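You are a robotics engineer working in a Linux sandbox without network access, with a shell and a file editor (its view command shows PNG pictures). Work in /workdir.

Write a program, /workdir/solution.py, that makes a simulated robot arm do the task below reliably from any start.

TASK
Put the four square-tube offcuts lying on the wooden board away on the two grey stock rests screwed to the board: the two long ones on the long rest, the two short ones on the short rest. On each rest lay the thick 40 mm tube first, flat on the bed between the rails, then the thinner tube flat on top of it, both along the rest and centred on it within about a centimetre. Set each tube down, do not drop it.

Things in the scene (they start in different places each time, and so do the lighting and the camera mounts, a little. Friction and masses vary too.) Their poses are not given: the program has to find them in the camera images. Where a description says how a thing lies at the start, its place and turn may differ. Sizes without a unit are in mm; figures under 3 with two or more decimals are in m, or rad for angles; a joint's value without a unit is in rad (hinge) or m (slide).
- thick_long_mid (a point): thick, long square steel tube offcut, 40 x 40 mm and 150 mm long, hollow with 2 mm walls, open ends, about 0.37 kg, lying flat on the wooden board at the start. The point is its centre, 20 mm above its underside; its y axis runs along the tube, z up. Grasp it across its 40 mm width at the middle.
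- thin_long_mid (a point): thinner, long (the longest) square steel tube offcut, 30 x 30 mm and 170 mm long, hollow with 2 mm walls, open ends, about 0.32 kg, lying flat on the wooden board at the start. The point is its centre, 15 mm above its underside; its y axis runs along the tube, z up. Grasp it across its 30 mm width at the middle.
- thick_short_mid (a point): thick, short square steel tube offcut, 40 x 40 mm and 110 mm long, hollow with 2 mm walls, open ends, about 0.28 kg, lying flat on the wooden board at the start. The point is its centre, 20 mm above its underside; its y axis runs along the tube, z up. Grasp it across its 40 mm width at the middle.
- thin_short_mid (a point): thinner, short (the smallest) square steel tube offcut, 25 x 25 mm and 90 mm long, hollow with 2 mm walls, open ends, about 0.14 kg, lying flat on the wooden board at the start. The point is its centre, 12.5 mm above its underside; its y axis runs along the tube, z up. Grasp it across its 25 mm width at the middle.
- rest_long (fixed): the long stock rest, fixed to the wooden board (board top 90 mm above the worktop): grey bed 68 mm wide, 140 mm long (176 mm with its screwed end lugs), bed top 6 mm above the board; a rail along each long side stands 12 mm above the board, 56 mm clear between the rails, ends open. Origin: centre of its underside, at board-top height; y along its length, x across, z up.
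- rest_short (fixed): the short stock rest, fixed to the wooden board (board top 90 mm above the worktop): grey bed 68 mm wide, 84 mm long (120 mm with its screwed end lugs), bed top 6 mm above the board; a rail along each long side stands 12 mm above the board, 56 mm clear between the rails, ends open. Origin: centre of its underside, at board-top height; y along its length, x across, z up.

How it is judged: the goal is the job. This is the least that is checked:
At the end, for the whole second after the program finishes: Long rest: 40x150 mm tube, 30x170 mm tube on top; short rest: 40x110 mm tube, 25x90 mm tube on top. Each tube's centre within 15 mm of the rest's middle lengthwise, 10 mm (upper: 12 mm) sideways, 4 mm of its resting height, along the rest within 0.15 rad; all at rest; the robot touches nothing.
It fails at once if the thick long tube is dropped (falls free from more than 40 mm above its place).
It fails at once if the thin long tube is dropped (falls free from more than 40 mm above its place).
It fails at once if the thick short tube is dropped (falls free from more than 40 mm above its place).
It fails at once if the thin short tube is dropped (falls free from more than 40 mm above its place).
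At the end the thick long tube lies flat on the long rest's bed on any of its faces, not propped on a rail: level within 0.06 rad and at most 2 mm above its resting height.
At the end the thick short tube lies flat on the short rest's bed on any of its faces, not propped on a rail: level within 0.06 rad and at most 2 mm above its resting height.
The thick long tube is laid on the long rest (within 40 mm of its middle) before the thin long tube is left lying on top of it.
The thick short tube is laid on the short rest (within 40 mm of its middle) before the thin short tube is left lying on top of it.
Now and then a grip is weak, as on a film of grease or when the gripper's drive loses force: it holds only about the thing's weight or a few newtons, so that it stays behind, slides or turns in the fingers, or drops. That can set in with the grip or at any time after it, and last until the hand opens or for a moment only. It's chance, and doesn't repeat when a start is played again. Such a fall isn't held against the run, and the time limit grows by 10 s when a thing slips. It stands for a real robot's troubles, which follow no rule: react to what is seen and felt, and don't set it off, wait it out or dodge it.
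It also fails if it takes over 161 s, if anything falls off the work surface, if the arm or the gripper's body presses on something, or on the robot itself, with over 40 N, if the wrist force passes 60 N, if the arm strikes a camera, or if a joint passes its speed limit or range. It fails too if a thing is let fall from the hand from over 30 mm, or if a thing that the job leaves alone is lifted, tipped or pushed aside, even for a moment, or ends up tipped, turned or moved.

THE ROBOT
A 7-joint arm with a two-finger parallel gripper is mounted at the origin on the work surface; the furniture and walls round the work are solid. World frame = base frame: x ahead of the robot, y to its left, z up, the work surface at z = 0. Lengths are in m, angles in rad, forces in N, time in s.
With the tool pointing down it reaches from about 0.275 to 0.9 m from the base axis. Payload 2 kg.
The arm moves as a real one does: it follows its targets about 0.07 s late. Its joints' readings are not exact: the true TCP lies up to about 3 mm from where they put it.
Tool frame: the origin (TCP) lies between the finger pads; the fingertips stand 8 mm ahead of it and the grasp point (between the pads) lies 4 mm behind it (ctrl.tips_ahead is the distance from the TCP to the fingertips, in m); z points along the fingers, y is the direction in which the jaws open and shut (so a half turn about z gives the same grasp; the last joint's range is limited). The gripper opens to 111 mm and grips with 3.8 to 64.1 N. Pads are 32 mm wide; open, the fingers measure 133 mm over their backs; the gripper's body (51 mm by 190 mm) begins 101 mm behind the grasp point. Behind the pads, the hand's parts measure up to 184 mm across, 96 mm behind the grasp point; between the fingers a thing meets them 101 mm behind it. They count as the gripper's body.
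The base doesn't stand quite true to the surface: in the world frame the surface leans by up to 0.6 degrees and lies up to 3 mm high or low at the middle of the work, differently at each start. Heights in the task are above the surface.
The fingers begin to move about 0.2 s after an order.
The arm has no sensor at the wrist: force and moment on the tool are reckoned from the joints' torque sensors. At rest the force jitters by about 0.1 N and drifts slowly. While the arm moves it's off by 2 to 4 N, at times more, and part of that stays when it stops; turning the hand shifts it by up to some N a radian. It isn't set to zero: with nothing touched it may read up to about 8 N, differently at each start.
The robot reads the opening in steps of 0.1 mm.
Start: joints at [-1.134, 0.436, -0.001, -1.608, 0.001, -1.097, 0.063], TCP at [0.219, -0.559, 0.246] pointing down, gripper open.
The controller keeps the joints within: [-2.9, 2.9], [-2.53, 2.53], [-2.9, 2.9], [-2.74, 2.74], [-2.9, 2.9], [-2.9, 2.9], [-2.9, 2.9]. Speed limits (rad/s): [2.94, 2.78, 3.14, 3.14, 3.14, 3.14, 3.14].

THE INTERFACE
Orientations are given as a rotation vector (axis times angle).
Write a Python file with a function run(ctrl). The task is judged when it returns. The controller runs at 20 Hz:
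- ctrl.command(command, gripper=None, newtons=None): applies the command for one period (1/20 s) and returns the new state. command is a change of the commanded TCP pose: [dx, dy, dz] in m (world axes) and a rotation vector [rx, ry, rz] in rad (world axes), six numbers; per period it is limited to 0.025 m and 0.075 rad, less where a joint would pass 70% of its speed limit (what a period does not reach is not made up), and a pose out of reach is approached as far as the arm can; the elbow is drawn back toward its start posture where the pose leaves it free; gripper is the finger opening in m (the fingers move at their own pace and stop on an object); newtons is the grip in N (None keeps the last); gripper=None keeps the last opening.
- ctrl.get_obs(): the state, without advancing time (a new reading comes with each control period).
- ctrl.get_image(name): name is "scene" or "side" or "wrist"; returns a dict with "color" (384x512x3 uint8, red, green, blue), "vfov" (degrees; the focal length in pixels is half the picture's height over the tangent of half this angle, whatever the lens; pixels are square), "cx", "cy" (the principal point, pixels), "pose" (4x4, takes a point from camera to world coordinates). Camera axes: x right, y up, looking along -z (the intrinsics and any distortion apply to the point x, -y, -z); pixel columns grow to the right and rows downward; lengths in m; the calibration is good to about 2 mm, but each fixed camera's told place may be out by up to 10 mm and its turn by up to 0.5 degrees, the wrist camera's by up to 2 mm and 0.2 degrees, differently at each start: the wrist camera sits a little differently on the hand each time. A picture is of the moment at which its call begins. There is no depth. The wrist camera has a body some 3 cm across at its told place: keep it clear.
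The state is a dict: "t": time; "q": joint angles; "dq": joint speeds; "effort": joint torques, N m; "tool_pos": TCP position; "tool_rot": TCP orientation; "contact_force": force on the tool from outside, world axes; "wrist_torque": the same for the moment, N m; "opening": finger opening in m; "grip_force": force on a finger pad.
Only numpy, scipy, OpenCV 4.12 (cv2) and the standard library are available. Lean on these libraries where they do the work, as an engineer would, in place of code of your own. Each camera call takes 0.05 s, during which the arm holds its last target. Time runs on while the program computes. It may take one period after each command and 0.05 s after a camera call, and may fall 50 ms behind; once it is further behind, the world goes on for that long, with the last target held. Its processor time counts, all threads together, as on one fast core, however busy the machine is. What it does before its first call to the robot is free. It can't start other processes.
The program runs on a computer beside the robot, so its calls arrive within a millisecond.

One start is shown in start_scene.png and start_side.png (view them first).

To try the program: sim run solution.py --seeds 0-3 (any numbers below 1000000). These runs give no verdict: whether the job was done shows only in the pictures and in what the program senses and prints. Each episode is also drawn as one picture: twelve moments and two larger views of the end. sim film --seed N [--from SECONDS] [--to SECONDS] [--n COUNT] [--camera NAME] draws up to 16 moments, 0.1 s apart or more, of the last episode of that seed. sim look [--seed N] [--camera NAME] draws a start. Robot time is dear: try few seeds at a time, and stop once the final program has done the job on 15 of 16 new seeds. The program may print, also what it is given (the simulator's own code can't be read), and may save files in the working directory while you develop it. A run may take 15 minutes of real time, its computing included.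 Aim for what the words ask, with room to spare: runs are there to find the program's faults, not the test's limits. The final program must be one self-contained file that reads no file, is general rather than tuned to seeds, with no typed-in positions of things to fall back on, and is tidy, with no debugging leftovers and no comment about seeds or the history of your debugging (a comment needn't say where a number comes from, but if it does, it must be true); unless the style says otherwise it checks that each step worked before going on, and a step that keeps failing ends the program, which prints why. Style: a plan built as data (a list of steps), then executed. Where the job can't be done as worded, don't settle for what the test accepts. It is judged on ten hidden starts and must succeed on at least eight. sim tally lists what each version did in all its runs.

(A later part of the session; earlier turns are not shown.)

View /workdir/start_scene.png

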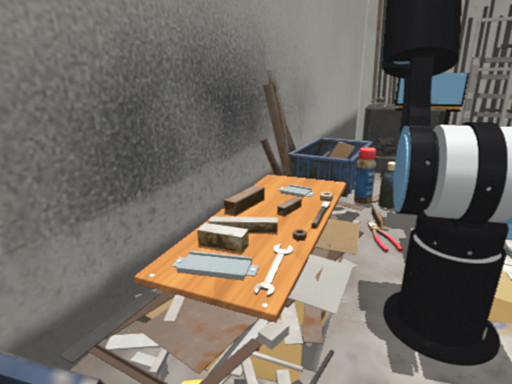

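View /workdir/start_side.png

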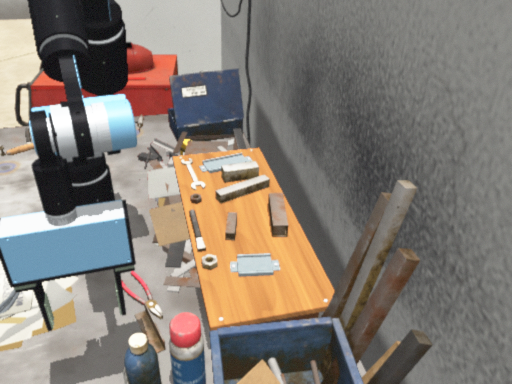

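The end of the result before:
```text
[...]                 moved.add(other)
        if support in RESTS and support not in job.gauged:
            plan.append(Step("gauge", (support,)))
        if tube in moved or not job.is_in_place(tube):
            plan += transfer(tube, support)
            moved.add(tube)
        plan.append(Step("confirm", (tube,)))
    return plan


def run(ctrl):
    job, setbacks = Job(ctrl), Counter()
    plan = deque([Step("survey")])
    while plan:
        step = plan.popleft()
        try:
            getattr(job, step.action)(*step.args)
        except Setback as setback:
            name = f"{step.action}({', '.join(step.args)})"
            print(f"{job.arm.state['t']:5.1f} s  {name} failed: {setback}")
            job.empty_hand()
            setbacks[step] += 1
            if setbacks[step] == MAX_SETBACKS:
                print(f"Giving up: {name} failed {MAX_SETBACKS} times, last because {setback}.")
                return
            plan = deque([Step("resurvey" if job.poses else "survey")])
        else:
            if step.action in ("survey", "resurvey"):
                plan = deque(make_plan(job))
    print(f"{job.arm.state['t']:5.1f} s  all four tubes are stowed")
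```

```bash
cd /workdir && sim run solution.py --seeds 308-311
```

```text
seed 308: ran (85.57 s, 4.42 s of it while the program computed)
  peaks (forces smoothed over 0.04 s; joint_speed as a share of its limit): {'wrist_N': 18.53, 'joint_speed': 0.33}
  printed:
     25.6 s  thick_long is on rest_long: -0.2 mm along, -0.2 mm across, +1 mm up, turned +0.004 rad
     43.8 s  thick_short is on rest_short: +1.0 mm along, -0.2 mm across, +3 mm up, turned -0.000 rad
     57.4 s  thin_long is on thick_long: -0.0 mm along, +0.2 mm across, +3 mm up, turned +0.003 rad
     63.8 s  pick(thin_short) failed: the grip is only 43 N
     84.1 s  thin_short is on thick_short: +0.8 mm along, -0.0 mm across, +2 mm up, turned +0.005 rad
     84.1 s  all four tubes are stowed
seed 309: ran (90.24 s, 5.44 s of it while the program computed)
  peaks (forces smoothed over 0.04 s; joint_speed as a share of its limit): {'wrist_N': 16.71, 'joint_speed': 0.47}
  printed:
     17.8 s  pick(thick_long) failed: the grip is only 45 N
     40.2 s  thick_long is on rest_long: +0.6 mm along, -0.2 mm across, +2 mm up, turned +0.001 rad
     58.9 s  thick_short is on rest_short: -0.8 mm along, -0.4 mm across, +2 mm up, turned -0.001 rad
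     74.1 s  thin_long is on thick_long: +0.4 mm along, +0.0 mm across, +2 mm up, turned +0.001 rad
     88.8 s  thin_short is on thick_short: -0.7 mm along, -0.8 mm across, +4 mm up, turned -0.003 rad
     88.8 s  all four tubes are stowed
seed 310: ran (79.49 s, 4.29 s of it while the program computed)
  peaks (forces smoothed over 0.04 s; joint_speed as a share of its limit): {'wrist_N': 16.79, 'joint_speed': 0.32}
  printed:
     29.2 s  thick_long is on rest_long: +0.9 mm along, +0.3 mm across, +1 mm up, turned -0.001 rad
     49.2 s  thick_short is on rest_short: -0.9 mm along, -0.1 mm across, +1 mm up, turned +0.000 rad
     63.6 s  thin_long is on thick_long: +0.8 mm along, +1.0 mm across, +1 mm up, turned +0.001 rad
     78.1 s  thin_short is on thick_short: +0.0 mm along, -0.6 mm across, +6 mm up, turned -0.000 rad
     78.1 s  all four tubes are stowed
seed 311: ran (92.29 s, 4.29 s of it while the program computed)
  peaks (forces smoothed over 0.04 s; joint_speed as a share of its limit): {'wrist_N': 17.93, 'joint_speed': 0.56}
  printed:
     18.5 s  lift(thick_long, rest_long) failed: the grip is only 46 N
     43.4 s  thick_long is on rest_long: +1.1 mm along, -0.1 mm across, +1 mm up, turned -0.001 rad
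     60.8 s  thick_short is on rest_short: -0.3 mm along, +0.2 mm across, +1 mm up, turned -0.002 rad
     75.6 s  thin_long is on thick_long: +1.3 mm along, +0.2 mm across, +1 mm up, turned -0.001 rad
     90.8 s  thin_short is on thick_short: -0.2 mm along, -0.5 mm across, +3 mm up, turned +0.002 rad
     90.8 s  all four tubes are stowed
seed 308 drawn, picture: /workdir/pics/film_48_308.png
seed 309 drawn, picture: /workdir/pics/film_48_309.png
seed 310 drawn, picture: /workdir/pics/film_48_310.png
seed 311 drawn, picture: /workdir/pics/film_48_311.png
4 run
```

```bash
cd /workdir && cat dev/wrap.py; cat dev/force.py; ls -la dev/*.pkl | tail -20
```

```text

# ---- development recorder
import pickle,os,traceback,time
np.set_printoptions(precision=4,suppress=True,linewidth=160)
_run=run; LOG={'obs':[],'ims':[],'ev':[],'fits':[]}
class Rec:
    def __init__(s,c): s.c=c; s.tips_ahead=c.tips_ahead
    def get_obs(s): return s.c.get_obs()
    def command(s,cmd,**k):
        k=FAULT(s,k)
        if LOG['obs'] and LOG['obs'][-1]['t']>152: raise RuntimeError('dev time limit')
        o=s.c.command(cmd,**k); LOG['obs'].append(dict(o,cmd=np.array(cmd),**k)); s.o=o; return o
    def get_image(s,n):
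        im=s.c.get_image(n); LOG['ims'].append((n,im,s.c.get_obs())); return im
def FAULT(s,k): return k
def _ev(*a):
    t=LOG['obs'][-1]['t'] if LOG['obs'] else 0
    LOG['ev'].append((t,)+a)
def _wrap(cls,name):
    f=getattr(cls,name)
    def g(self,*a,**k):
        _ev(name,'in',a); r=f(self,*a,**k); _ev(name,'out',a,tuple(r) if isinstance(r,tuple) else r, dict(self.poses,clutter=self.clutter,board=tuple(self.board)) if cls is Job else None, getattr(self,'held',None)); return r
    g.__name__=name; setattr(cls,name,g)
for n in 'survey resurvey gauge pick lift carry set_down confirm choose_grasp look_at_held empty_hand'.split(): _wrap(Job,n)
_wrap(Arm,'creep')
def _wf(name):
    f=globals()[name]
    def g(shape,*a,**k):
        r=f(shape,*a,**k); nm=[n for n in SHAPES if SHAPES[n] is shape][0]
        LOG['fits'].append((LOG['obs'][-1]['t'],name,nm,r.score,r.pose,len(LOG['ims']))); return r
    globals()[name]=g
for n in ('track','track_held'): _wf(n)
def run(ctrl):
    try: _run(Rec(ctrl))
    except Exception: print(traceback.format_exc())
    k=0
    while True:
        try: f=open(f'dev/r{k}.pkl','xb'); break
        except FileExistsError: k+=1
    ev=[tuple(tuple(x) if isinstance(x,tuple) else x for x in e) for e in LOG['ev']]
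    pickle.dump(dict(LOG,ev=ev),f); f.close(); print('log',k)
import sys,pickle,numpy as np
np.set_printoptions(precision=4,suppress=True,linewidth=160)
L=pickle.load(open(f'dev/r{sys.argv[1]}.pkl','rb'))
for o in L['obs']:
    if float(sys.argv[2])<=o['t']<=float(sys.argv[3]): print(f"{o['t']:.2f}",o['tool_pos'],np.round(o['contact_force'],1),np.round(o['wrist_torque'],2),round(o['opening'],4),round(o['grip_force'],1),o.get('gripper',''))
-rw-r--r-- 1 agent agent  1771031 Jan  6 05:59 dev/p0.pkl
-rw-r--r-- 1 agent agent 33814484 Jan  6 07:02 dev/r0.pkl
-rw-r--r-- 1 agent agent 33834999 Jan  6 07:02 dev/r1.pkl
-rw-r--r-- 1 agent agent  6610840 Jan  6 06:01 dev/s0.pkl
-rw-r--r-- 1 agent agent  6610840 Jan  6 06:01 dev/s1.pkl
-rw-r--r-- 1 agent agent  6610840 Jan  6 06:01 dev/s2.pkl
```

```bash
cd /workdir && cat > dev/grip.py <<'E'
import sys,pickle,numpy as np
for k in sys.argv[1:]:
    L=pickle.load(open(f'dev/r{k}.pkl','rb'))
    O=L['obs']; print('== log',k)
    starts=[i for i,o in enumerate(O) if o.get('gripper',1)==0]
    for s in starts:
        e=next((i for i in range(s+1,len(O)) if 'gripper' in O[i] and O[i]['gripper']>0),len(O))
        f=np.array([o['grip_force'] for o in O[s:e]])
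        print(f"t={O[s]['t']:.1f} n={e-s} first:",np.round(f[:30],0).astype(int).tolist(),'| later min/med/max/sd',np.round([f[25:].min(),np.median(f[25:]),f[25:].max(),f[25:].std()],1) if len(f)>26 else '')
E
python3 dev/grip.py 0 1; cat dev/fault2.py
```

```text
== log 0
t=20.1 n=31 first: [0, 0, 0, 0, 0, 0, 60, 60, 60, 60, 60, 60, 60, 60, 60, 60, 60, 60, 60, 60, 60, 60, 60, 60, 60, 60, 60, 60, 60, 60] | later min/med/max/sd [59.9 59.9 59.9  0. ]
t=22.1 n=112 first: [60, 60, 60, 0, 60, 60, 60, 60, 60, 60, 60, 60, 60, 60, 60, 60, 60, 60, 60, 60, 60, 60, 60, 60, 60, 60, 60, 60, 60, 60] | later min/med/max/sd [60. 60. 60.  0.]
t=39.7 n=178 first: [0, 0, 0, 0, 0, 0, 60, 60, 60, 60, 60, 60, 60, 60, 60, 60, 60, 60, 60, 60, 60, 60, 60, 60, 60, 60, 60, 60, 60, 60] | later min/med/max/sd [ 3.8  3.8 60.  12.5]
t=41.9 n=145 first: [4, 4, 4, 4, 4, 4, 4, 4, 4, 4, 4, 4, 4, 4, 4, 4, 4, 4, 4, 4, 4, 4, 4, 4, 4, 4, 4, 4, 4, 4] | later min/med/max/sd [3.8 3.8 3.8 0. ]
t=58.0 n=31 first: [0, 0, 0, 0, 0, 0, 60, 60, 60, 60, 60, 60, 60, 60, 60, 60, 60, 60, 60, 60, 60, 60, 60, 60, 60, 60, 60, 60, 60, 60] | later min/med/max/sd [60. 60. 60.  0.]
t=59.9 n=76 first: [60, 60, 60, 0, 60, 60, 60, 60, 60, 60, 60, 60, 60, 60, 60, 60, 60, 60, 60, 60, 60, 60, 60, 60, 60, 60, 60, 60, 60, 60] | later min/med/max/sd [60. 60. 60.  0.]
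t=77.7 n=127 first: [0, 0, 0, 0, 0, 1, 60, 60, 60, 60, 60, 60, 60, 60, 60, 60, 60, 60, 60, 60, 60, 60, 60, 60, 60, 60, 60, 60, 60, 60] | later min/med/max/sd [60. 60. 60.  0.]
t=93.1 n=112 first: [0, 0, 0, 0, 0, 0, 60, 60, 60, 60, 60, 60, 60, 60, 60, 60, 60, 60, 60, 60, 60, 60, 60, 60, 60, 60, 60, 60, 60, 60] | later min/med/max/sd [60. 60. 60.  0.]
t=107.7 n=124 first: [0, 0, 0, 0, 0, 2, 60, 60, 60, 60, 60, 60, 60, 60, 60, 60, 60, 60, 60, 60, 60, 60, 60, 60, 60, 60, 60, 60, 60, 60] | later min/med/max/sd [60. 60. 60.  0.]
== log 1
t=18.5 n=31 first: [0, 0, 0, 0, 0, 0, 60, 60, 60, 60, 60, 60, 60, 60, 60, 60, 60, 60, 60, 60, 60, 60, 60, 60, 60, 60, 60, 60, 60, 60] | later min/med/max/sd [60. 60. 60.  0.]
t=20.5 n=101 first: [60, 60, 60, 0, 60, 60, 60, 60, 60, 60, 60, 60, 60, 60, 60, 60, 60, 60, 60, 60, 60, 60, 60, 60, 60, 60, 60, 60, 60, 60] | later min/med/max/sd [60. 60. 60.  0.]
t=37.7 n=189 first: [0, 0, 0, 0, 0, 3, 60, 60, 60, 60, 60, 60, 60, 60, 60, 60, 60, 60, 60, 60, 60, 60, 60, 60, 60, 60, 60, 60, 60, 60] | later min/med/max/sd [ 3.8  3.8 60.  12.1]
t=39.8 n=156 first: [4, 4, 4, 4, 4, 4, 4, 4, 4, 4, 4, 4, 4, 4, 4, 4, 4, 4, 4, 4, 4, 4, 4, 4, 4, 4, 4, 4, 4, 4] | later min/med/max/sd [3.8 3.8 3.8 0. ]
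t=56.5 n=31 first: [0, 0, 0, 0, 0, 0, 60, 60, 60, 60, 60, 60, 60, 60, 60, 60, 60, 60, 60, 60, 60, 60, 60, 60, 60, 60, 60, 60, 60, 60] | later min/med/max/sd [60.3 60.3 60.3  0. ]
t=58.4 n=86 first: [60, 60, 60, 0, 60, 60, 60, 60, 60, 60, 60, 60, 60, 60, 60, 60, 60, 60, 60, 60, 60, 60, 60, 60, 60, 60, 60, 60, 60, 60] | later min/med/max/sd [60. 60. 60.  0.]
t=76.6 n=142 first: [0, 0, 0, 0, 0, 0, 60, 60, 60, 60, 60, 60, 60, 60, 60, 60, 60, 60, 60, 60, 60, 60, 60, 60, 60, 60, 60, 60, 60, 60] | later min/med/max/sd [60. 60. 60.  0.]
t=94.1 n=126 first: [0, 0, 0, 0, 0, 3, 60, 60, 60, 60, 60, 60, 60, 60, 60, 60, 60, 60, 60, 60, 60, 60, 60, 60, 60, 60, 60, 60, 60, 60] | later min/med/max/sd [59.9 59.9 59.9  0. ]
t=109.2 n=105 first: [0, 0, 0, 0, 0, 0, 60, 60, 60, 60, 60, 60, 60, 60, 60, 60, 60, 60, 60, 60, 60, 60, 60, 60, 60, 60, 60, 60, 60, 60] | later min/med/max/sd [60. 60. 60.  0.]

# ---- development only: partial slide, feeble grip and a forced unstacking
_F={'n':0,'mode':None,'todo':{'thick_long':'slide','thick_short':'feeble','thin_long':'slide'},'once':True}
_carry=Job.carry
def carry(self,tube,onto):
    _F['mode']=_F['todo'].pop(tube,None); _F['n']=0; _F['w']=SHAPES[tube].width
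    _carry(self,tube,onto); _F['mode']=None; print('   [held',tube,self.held,']')
Job.carry=carry
def FAULT(s,k):
    _F['n']+=1
    if _F['mode']=='slide' and _F['n']==8: return dict(gripper=_F['w']+.001)
    if _F['mode']=='slide' and _F['n']==9: return dict(gripper=0.)
    if _F['mode']=='feeble' and _F['n']==12: return dict(gripper=0.,newtons=3.8)
    return k
_confirm=Job.confirm
def confirm(self,tube):
    _confirm(self,tube)
    if tube=='thin_long' and _F['once']:
        _F['once']=False; self.stowed.discard('thick_long'); raise Setback('[forced doubt about thick_long]')
Job.confirm=confirm
```

```bash
cd /workdir && sim run solution.py --seeds 312-315; sim tally | tail -2
```

```text
seed 312: ran (94.71 s, 5.06 s of it while the program computed)
  peaks (forces smoothed over 0.04 s; joint_speed as a share of its limit): {'wrist_N': 27.7, 'joint_speed': 0.43}
  printed:
     27.1 s  thick_long is on rest_long: +0.7 mm along, +0.4 mm across, +1 mm up, turned +0.003 rad
     44.8 s  thick_short is on rest_short: -0.4 mm along, -0.4 mm across, +1 mm up, turned +0.003 rad
     59.4 s  thin_long is on thick_long: +0.9 mm along, +0.3 mm across, +2 mm up, turned -0.003 rad
     66.8 s  lift(thin_short, thick_short) failed: the grip is only 36 N
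     93.2 s  thin_short is on thick_short: -0.5 mm along, -0.3 mm across, +3 mm up, turned -0.002 rad
     93.2 s  all four tubes are stowed
seed 313: ran (97.94 s, 6.99 s of it while the program computed)
  peaks (forces smoothed over 0.04 s; joint_speed as a share of its limit): {'wrist_N': 30.98, 'joint_speed': 0.53}
  printed:
     28.5 s  thick_long is on rest_long: +0.7 mm along, -0.7 mm across, +1 mm up, turned +0.006 rad
     47.8 s  thick_short is on rest_short: -0.4 mm along, -0.2 mm across, +1 mm up, turned +0.001 rad
     62.8 s  thin_long is on thick_long: +1.3 mm along, -0.6 mm across, +2 mm up, turned +0.001 rad
     70.0 s  lift(thin_short, thick_short) failed: the grip is only 19 N
     96.5 s  thin_short is on thick_short: -1.0 mm along, -0.2 mm across, +1 mm up, turned +0.006 rad
     96.5 s  all four tubes are stowed
seed 314: ran (72.93 s, 4.38 s of it while the program computed)
  peaks (forces smoothed over 0.04 s; joint_speed as a share of its limit): {'wrist_N': 17.71, 'joint_speed': 0.39}
  printed:
     26.2 s  thick_long is on rest_long: -0.5 mm along, +0.2 mm across, +1 mm up, turned +0.002 rad
     42.6 s  thick_short is on rest_short: +0.6 mm along, +0.7 mm across, +2 mm up, turned +0.006 rad
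     57.6 s  thin_long is on thick_long: +0.1 mm along, +0.2 mm across, +3 mm up, turned +0.000 rad
     71.5 s  thin_short is on thick_short: +0.2 mm along, +0.4 mm across, +1 mm up, turned -0.004 rad
     71.5 s  all four tubes are stowed
seed 315: ran (95.17 s, 5.33 s of it while the program computed)
  peaks (forces smoothed over 0.04 s; joint_speed as a share of its limit): {'wrist_N': 20.61, 'joint_speed': 0.31}
  printed:
     26.3 s  thick_long is on rest_long: +0.2 mm along, +0.4 mm across, +1 mm up, turned -0.002 rad
     44.8 s  thick_short is on rest_short: -0.6 mm along, +0.2 mm across, +2 mm up, turned -0.003 rad
     59.8 s  confirm(thin_long) failed: it lies -10.0 mm along, +0.0 mm across, +0 mm up, turned +0.001 rad
     79.3 s  thin_long is on thick_long: +0.5 mm along, +1.1 mm across, +2 mm up, turned -0.002 rad
     93.7 s  thin_short is on thick_short: -0.8 mm along, +0.2 mm across, +3 mm up, turned +0.001 rad
     93.7 s  all four tubes are stowed
seed 312 drawn, picture: /workdir/pics/film_52_312.png
seed 313 drawn, picture: /workdir/pics/film_52_313.png
seed 314 drawn, picture: /workdir/pics/film_52_314.png
seed 315 drawn, picture: /workdir/pics/film_52_315.png
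4 run
version 13, devfault.py: 2 runs, on seeds 206-207; peak wrist force 19 N, highest fall 6 mm, largest shift of a thing to be left alone 0 mm
version 14, solution.py as it stands: 16 runs, on seeds 300-315; peak wrist force 34 N, highest fall 0 mm, largest shift of a thing to be left alone 0 mm
```

```bash
cd /workdir && python3 - <<'E'
import cv2,glob,numpy as np
for part,seeds in enumerate((range(300,308),range(308,316))):
    tiles=[]
    for s in seeds:
        im=cv2.imread(glob.glob(f'pics/film_*_{s}.png')[0])
        scene=cv2.resize(im[450+70:675,900+50:900+230],None,fx=2.2,fy=2.2,interpolation=cv2.INTER_CUBIC)
        side=im[675+120:675+400,600+170:600+430]
        side=cv2.resize(side,(int(260*scene.shape[0]/280),scene.shape[0]),interpolation=cv2.INTER_CUBIC)
        t=np.hstack([scene,side]); t=np.clip(t*1.35,0,255).astype(np.uint8)
        cv2.putText(t,str(s),(5,22),0,.8,(0,255,255),2); tiles.append(t)
    cv2.imwrite(f'dev/end{part}.png',np.vstack([np.hstack(tiles[i:i+2]) for i in range(0,8,2)]))
E
sim film --seed 315 --from 50 --to 80 --n 16 --camera wrist
```

View /workdir/dev/end0.png

View /workdir/dev/end1.png

```text
picture: /workdir/pics/part_2_315.png
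```

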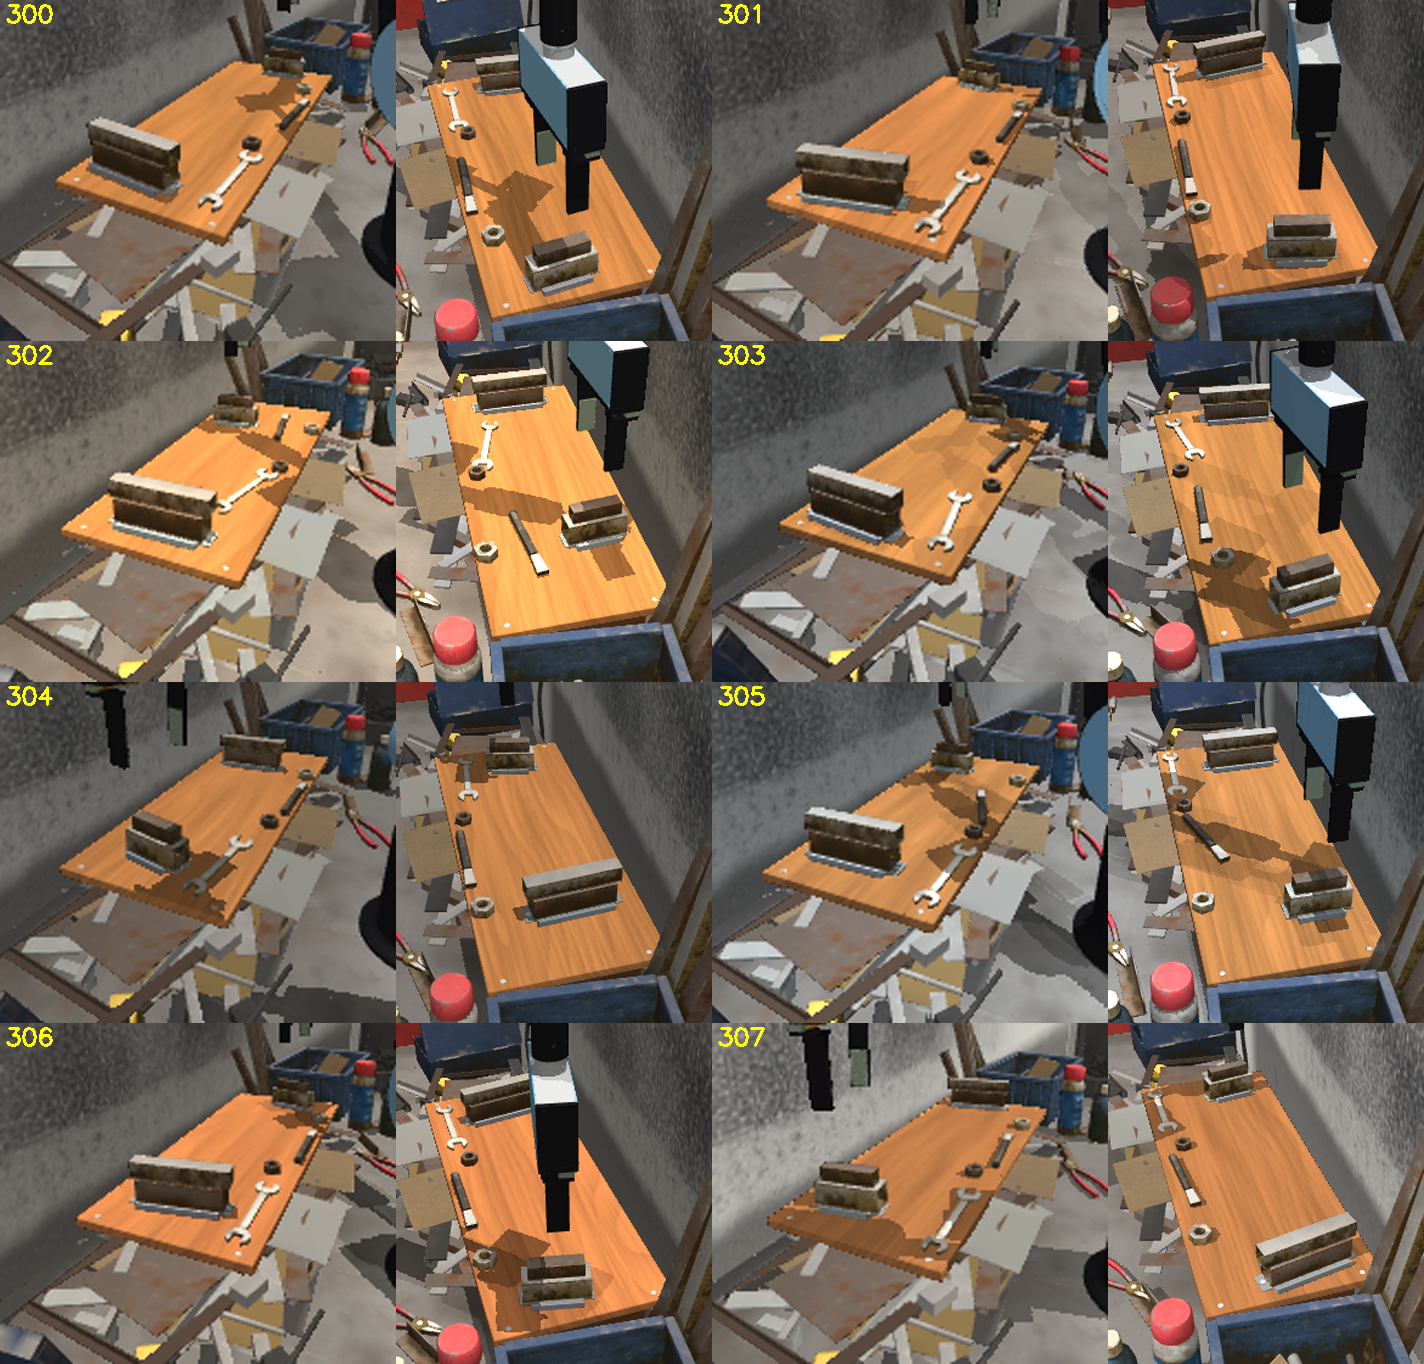

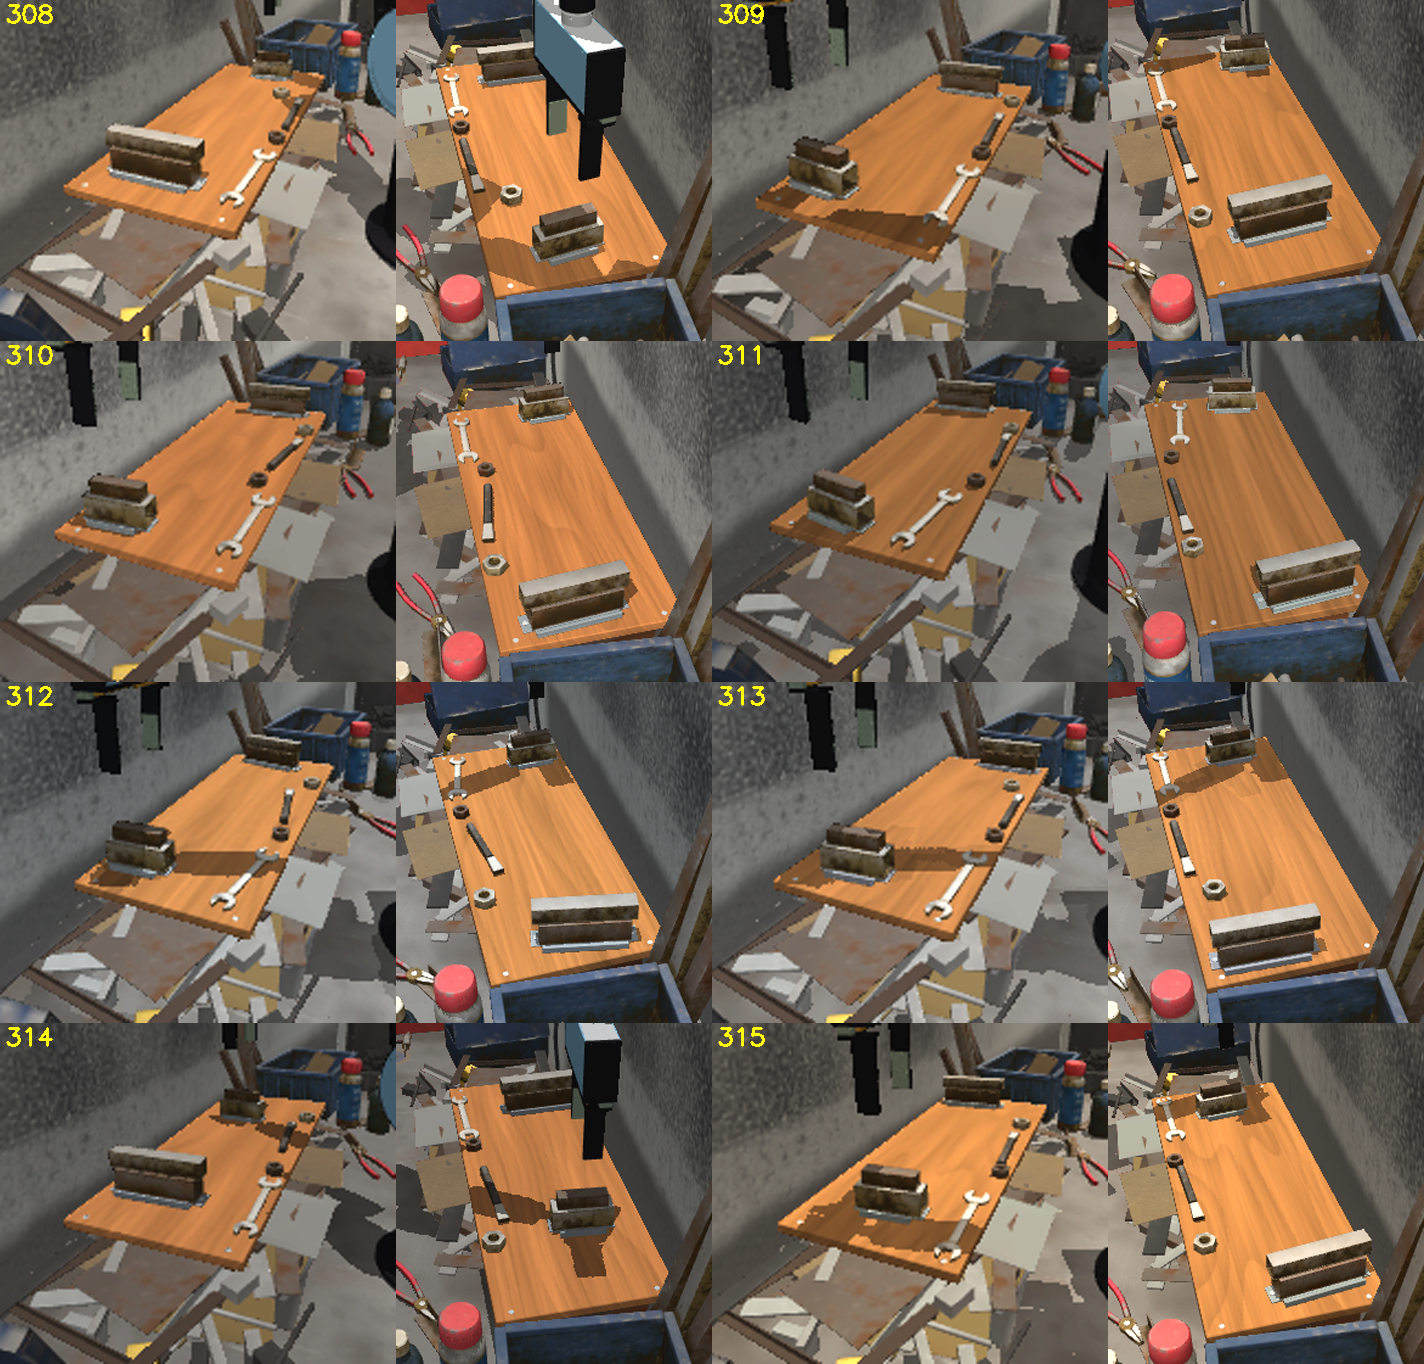

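View /workdir/pics/part_2_315.png

```bash
cd /workdir && sim film --seed 315 --from 57 --to 80 --n 12 --camera side
```

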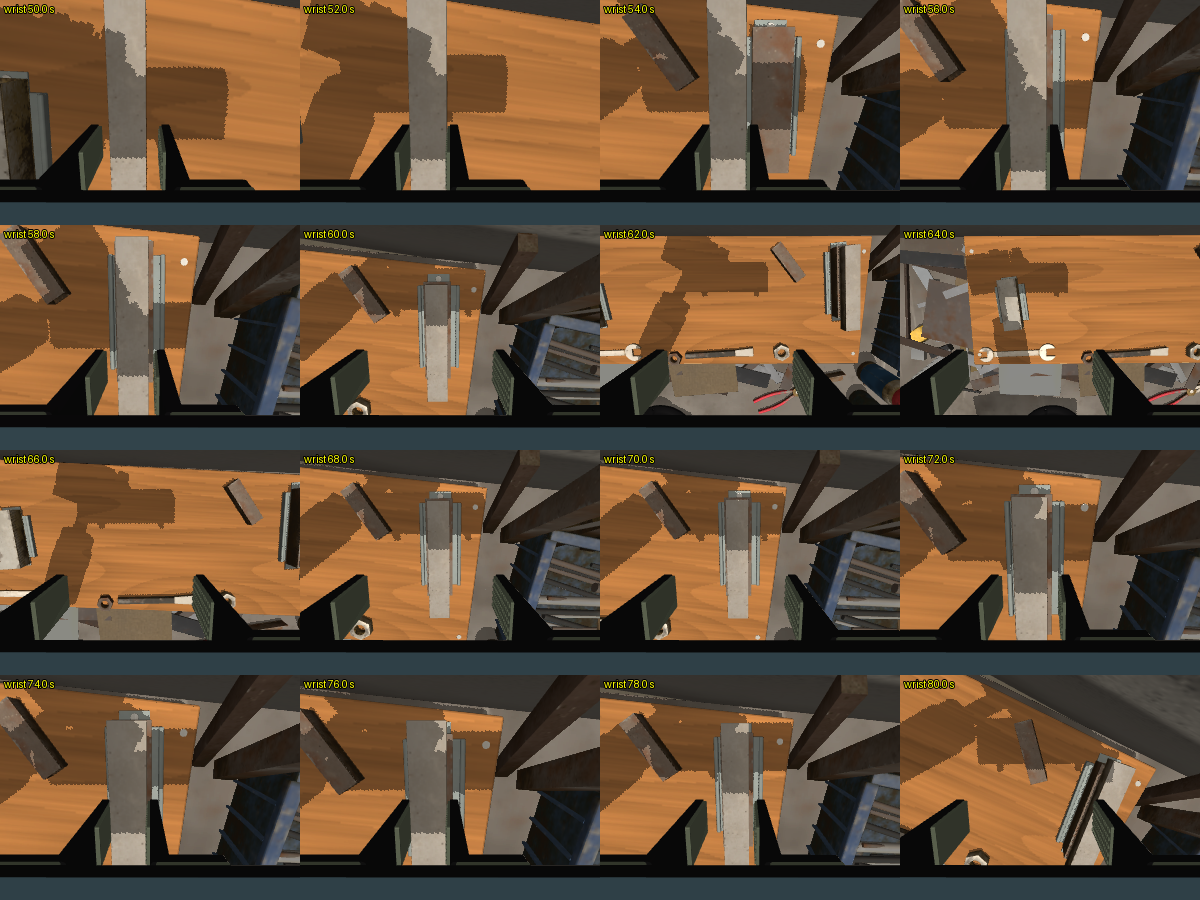

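```text
picture: /workdir/pics/part_3_315.png
```

```bash
cd /workdir && sim film --seed 315 --from 45.5 --to 51 --n 12 --camera wrist; sim film --seed 315 --from 3 --to 14 --n 12 --camera wrist; grep -n "def find_clutter" -A32 solution.py; grep -n "def track_held" -A40 solution.py
```

```text
picture: /workdir/pics/part_4_315.png
picture: /workdir/pics/part_5_315.png
256:def find_clutter(views, board, poses):
257-    """Points on top of whatever else lies on the board."""
258-    cells = board_cells(board, 0.003)
259-    things = [corners(SHAPES[name], pose) for name, pose in poses.items()]
260-    seen, bare = np.zeros(len(cells), bool), np.zeros(len(cells), bool)
261-    for view in views:
262-        at = view.index(view.project(cells))
263-        visible = (view.clear & view.outside(things, margin=4)).ravel()[at]
264-        seen |= visible
265-        bare |= visible & view.wood.ravel()[at]
266-    return cells[seen & ~bare] + [0, 0, CLUTTER_HEIGHT]
267-
268-
269-# ---------------------------------------------------------------- fitting outlines
270-
271-Sighting = namedtuple("Sighting", "score pose")
272-NO_MATCH, WEAK_MATCH, FAIR_MATCH, SURE_MATCH, PERFECT_MATCH = 0.40, 0.55, 0.65, 0.75, 0.85
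273-# How far to search, in each value of a pose.
274-FLAT = np.array([0.010, 0.010, 0.010, 0.10, 0.004, 0.004])
275-NEARBY = np.array([0.007, 0.007, 0.007, 0.05, 0.03, 0.03])
276-LEANING = np.array([0.008, 0.008, 0.008, 0.06, 0.12, 0.25])
277-ANYHOW = np.array([0.020, 0.020, 0.020, 0.15, 0.55, 0.45])
278-UNMOVED = np.array([0.0045, 0.0045, 0.007, 0.04, 0.1, 0.1])     # between two sightings
279-FALL_RANGE = 0.18       # how far from where it was lost a tube is looked for
280-
281-
282-def match(shape, poses, views, tolerance, shifts=None):
283-    """How well each pose explains the pictures, from 0 to 1.
284-
285-    Every edge of the outline should lie within `tolerance` pixels of a picture edge
286-    of the same direction, and no wood should show inside it.
287-    """
288-    poses, count = np.atleast_2d(poses), len(shape.edges)
397:def track_held(shape, hand, held, view, just_gripped):
398-    """Where a gripped tube sits in the hand, given the pose `held` in which it last sat.
399-
400-    Just after gripping, only the camera's own offset is in doubt.  Later the tube may have
401-    slid or turned in the plane of the pads, which is believed if it fits clearly better.
402-    """
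403-    def in_world(poses):
404-        return np.concatenate([to_world(hand, poses[..., :3]), hand[3:] + poses[..., 3:]], -1)
405-
406-    def refine(start, spans):
407-        pose = start + evolve(lambda offsets: match(front, in_world(start + offsets), [view], 2.0),
408-                              np.array(spans))
409-        return Sighting(match(front, in_world(pose), [view], 1.5)[0], pose)
410-
411-    front = front_part(shape, in_world(held), view)
412-    if just_gripped:
413-        return refine(held, [0.0015, 0.004, 0.002, 0.006, 0.01, 0])
414-    unmoved = refine(held, [0.0005, 0.0002, 0.0005, 0, 0, 0])
415-    slips = grid(np.arange(-0.03, 0.03, 0.0015), np.arange(0, -0.028, -0.002), np.arange(-0.9, 0.91, 0.05))
416-    trials = np.tile(held, (len(slips), 1))
417-    trials[:, [0, 2, 4]] += slips
418-    moved = refine(trials[np.argmax(match(front, in_world(trials), [view], 2.0))],
419-                   [0.002, 0, 0.003, 0, 0.05, 0])
420-    return moved if moved.score > unmoved.score + 0.08 else unmoved
421-
422-
423-def occupied(shape, poses, known):
424-    """For each pose, whether a body there would run through a known thing."""
425-    spine = to_world(np.atleast_2d(poses), grid(np.linspace(-0.4, 0.4, 5), [0], [-0.5]) * shape[:3])
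426-    clash = np.zeros(len(spine), bool)
427-    for name, pose in known.items():
428-        other, (x, y, z) = SHAPES[name], to_local(pose, spine).T
429-        clash |= ((np.abs(x) < other.length / 2) & (np.abs(y) < other.width / 2)
430-                  & (z < 0.006) & (z > -other.height - 0.010)).any(0)
431-    return clash
432-
433-
434-def on_metal(points, views):
435-    """For each point, whether no picture plainly shows wood there."""
436-    return ~np.any([((view.metal == 0) & view.clear).ravel()[view.index(view.project(points))]
437-                    for view in views], axis=0)
```

View /workdir/pics/part_4_315.png

View /workdir/pics/part_5_315.png

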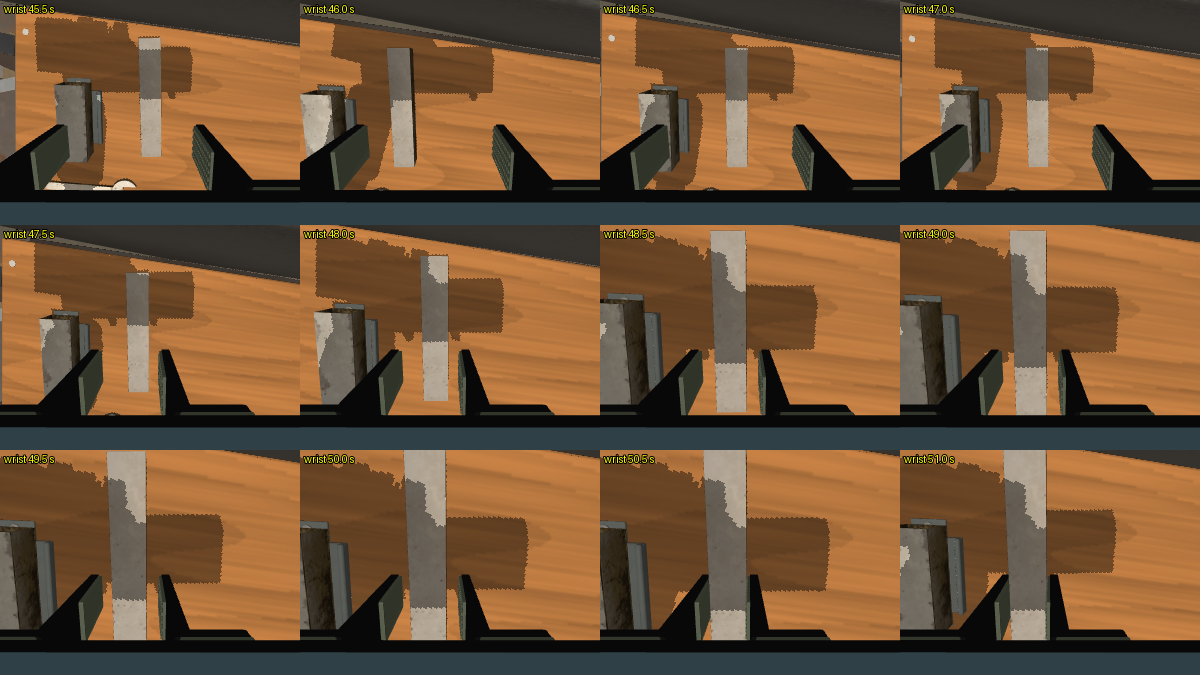

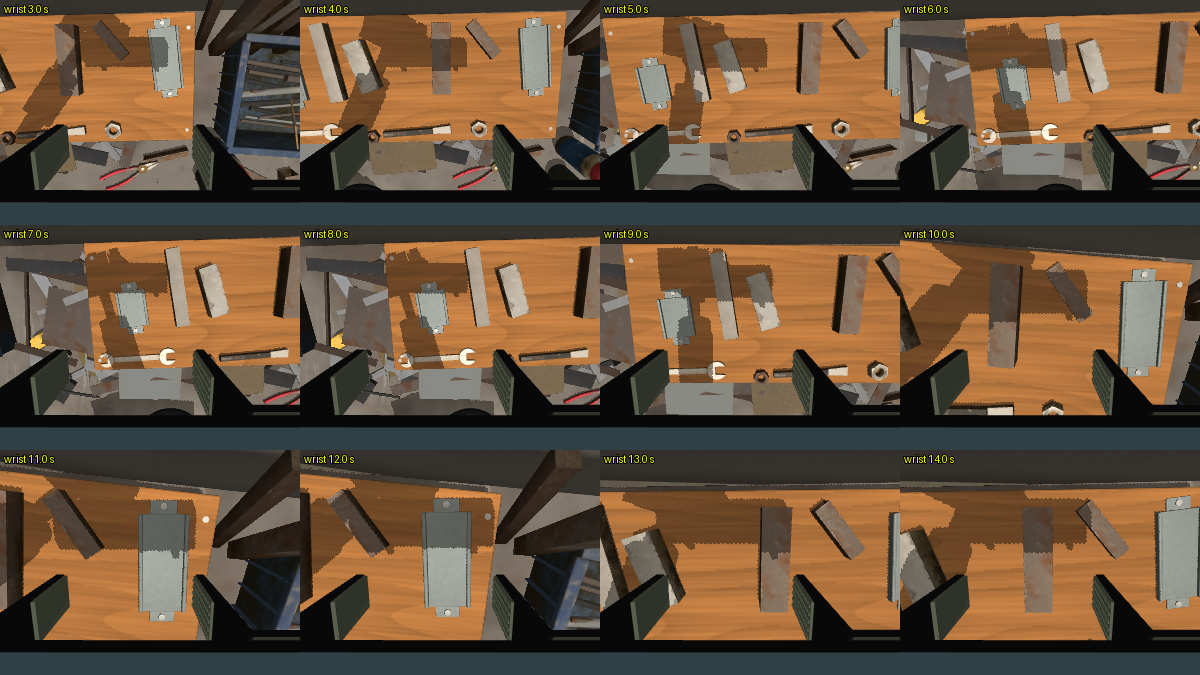

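```bash
cd /workdir && cat > dev/grips.py <<'E'
import subprocess,cv2,numpy as np,re
T={300:(29.7,48.9,64.2,78.3),301:(42.7,62.8,77.5,92.4),302:(27.4,46.7,61.2,75.3),303:(27.9,46.9,60.8,75.2),
304:(28.2,45.1,59.0,73.2),305:(43.6,62.3,76.7,91.2),306:(26.9,64.2,79.2,93.2),307:(27.4,44.9,59.0,72.9),
308:(25.6,43.8,57.4,84.1),309:(40.2,58.9,74.1,88.8),310:(29.2,49.2,63.6,78.1),311:(43.4,60.8,75.6,90.8),
312:(27.1,44.8,59.4,93.2),313:(28.5,47.8,62.8,96.5),314:(26.2,42.6,57.6,71.5),315:(26.3,44.8,59.8,93.7)}
rows=[]
for s,ts in T.items():
    row=[]
    for t in ts:
        out=subprocess.run(['sim','film','--seed',str(s),'--from',f'{t-3.4:.1f}','--to',f'{t-3.2:.1f}','--n','2','--camera','wrist'],capture_output=True,text=True).stdout
        im=cv2.imread(re.search(r'/\S+png',out).group(0))
        w=im.shape[1]//(2 if im.shape[1]<1200 else 4) if im.shape[0]<=230 else im.shape[1]//2
        f=cv2.resize(im[:w*3//4,:w],(300,225))[:200,60:200].copy()
        cv2.putText(f,str(s),(2,195),0,.45,(0,255,255),1); row.append(f)
    rows.append(row)
cv2.imwrite('dev/grips.png',np.vstack([np.hstack([rows[i][k] for i in range(h,h+8)]) for k in range(4) for h in (0,8)]))
print(im.shape)
E
time python3 dev/grips.py
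```

View /workdir/dev/grips.png

```text
(450, 1200, 3)

real	2m35.157s
user	0m4.490s
sys	0m0.997s
```

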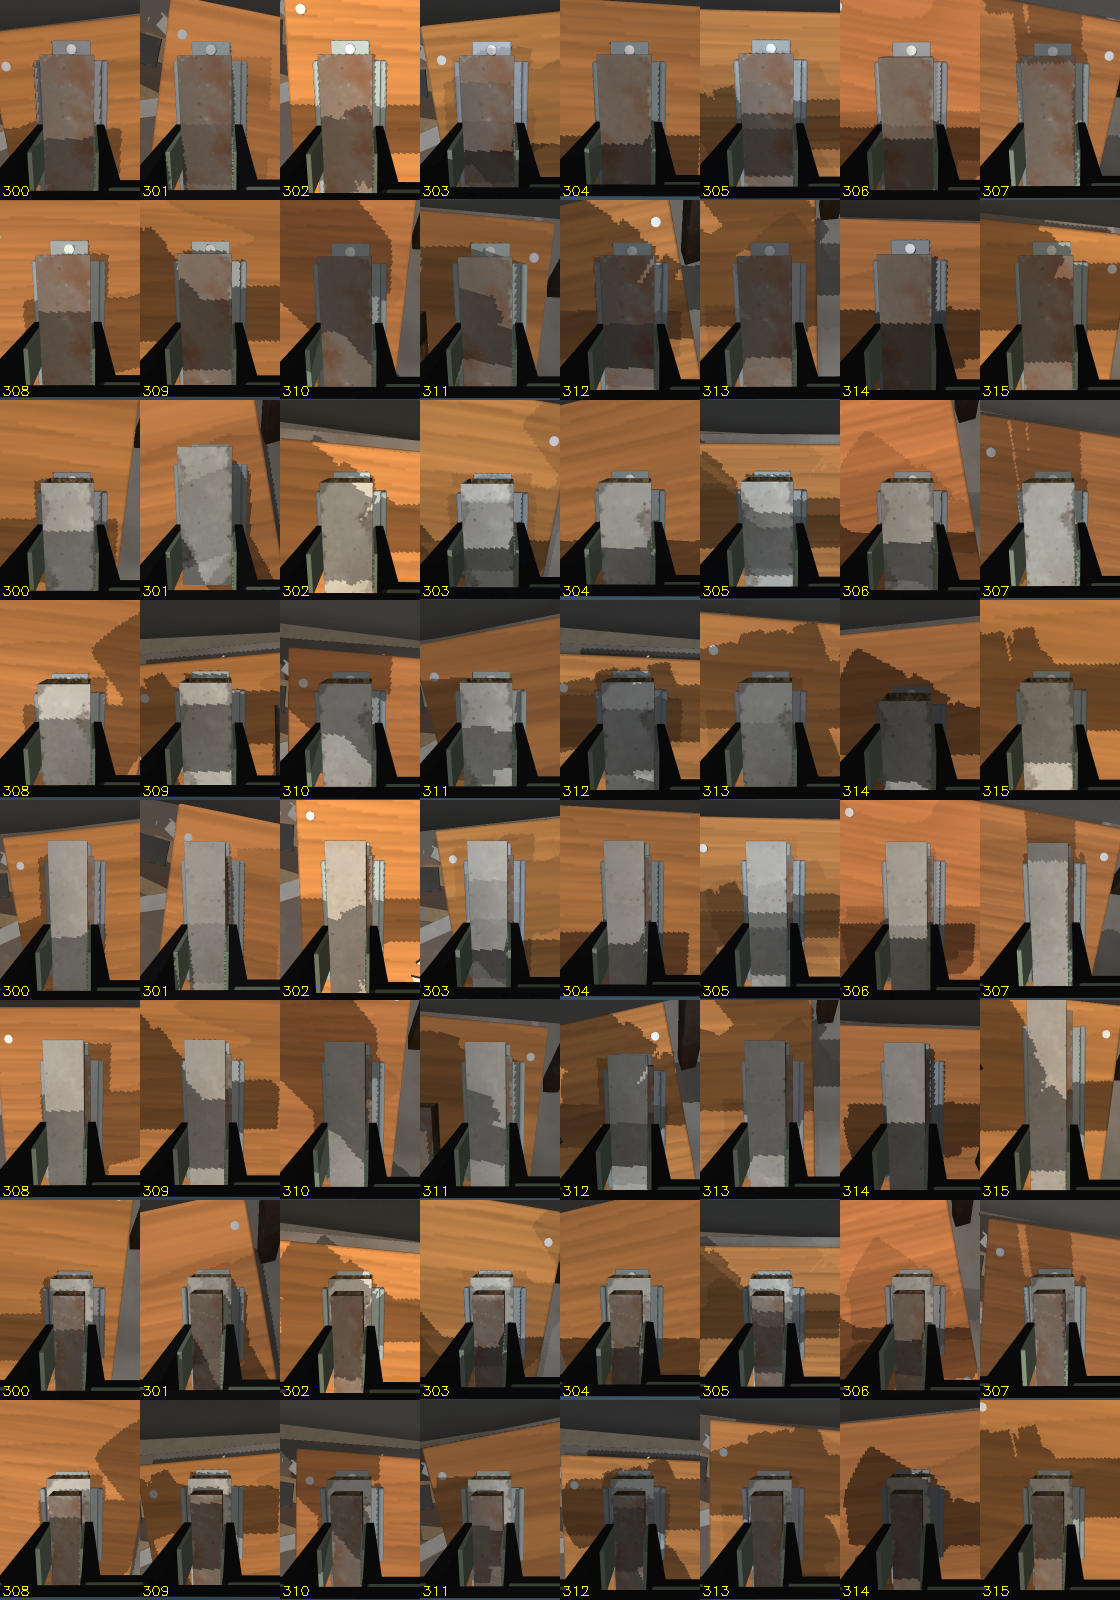

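```bash
cd /workdir && rm -rf dev probe.py devrun.py devfault.py devroll.py __pycache__ && grep -nE "^(import|from) |open\(|seed|debug" solution.py; ls; sim tally | tail -1
```

```text
11:from collections import Counter, deque, namedtuple
13:import cv2
14:import numpy as np
15:from scipy.optimize import differential_evolution, least_squares
16:from scipy.spatial.transform import Rotation
pics
solution.py
start_scene.png
start_side.png
version 14, solution.py as it stands: 16 runs, on seeds 300-315; peak wrist force 34 N, highest fall 0 mm, largest shift of a thing to be left alone 0 mm
```

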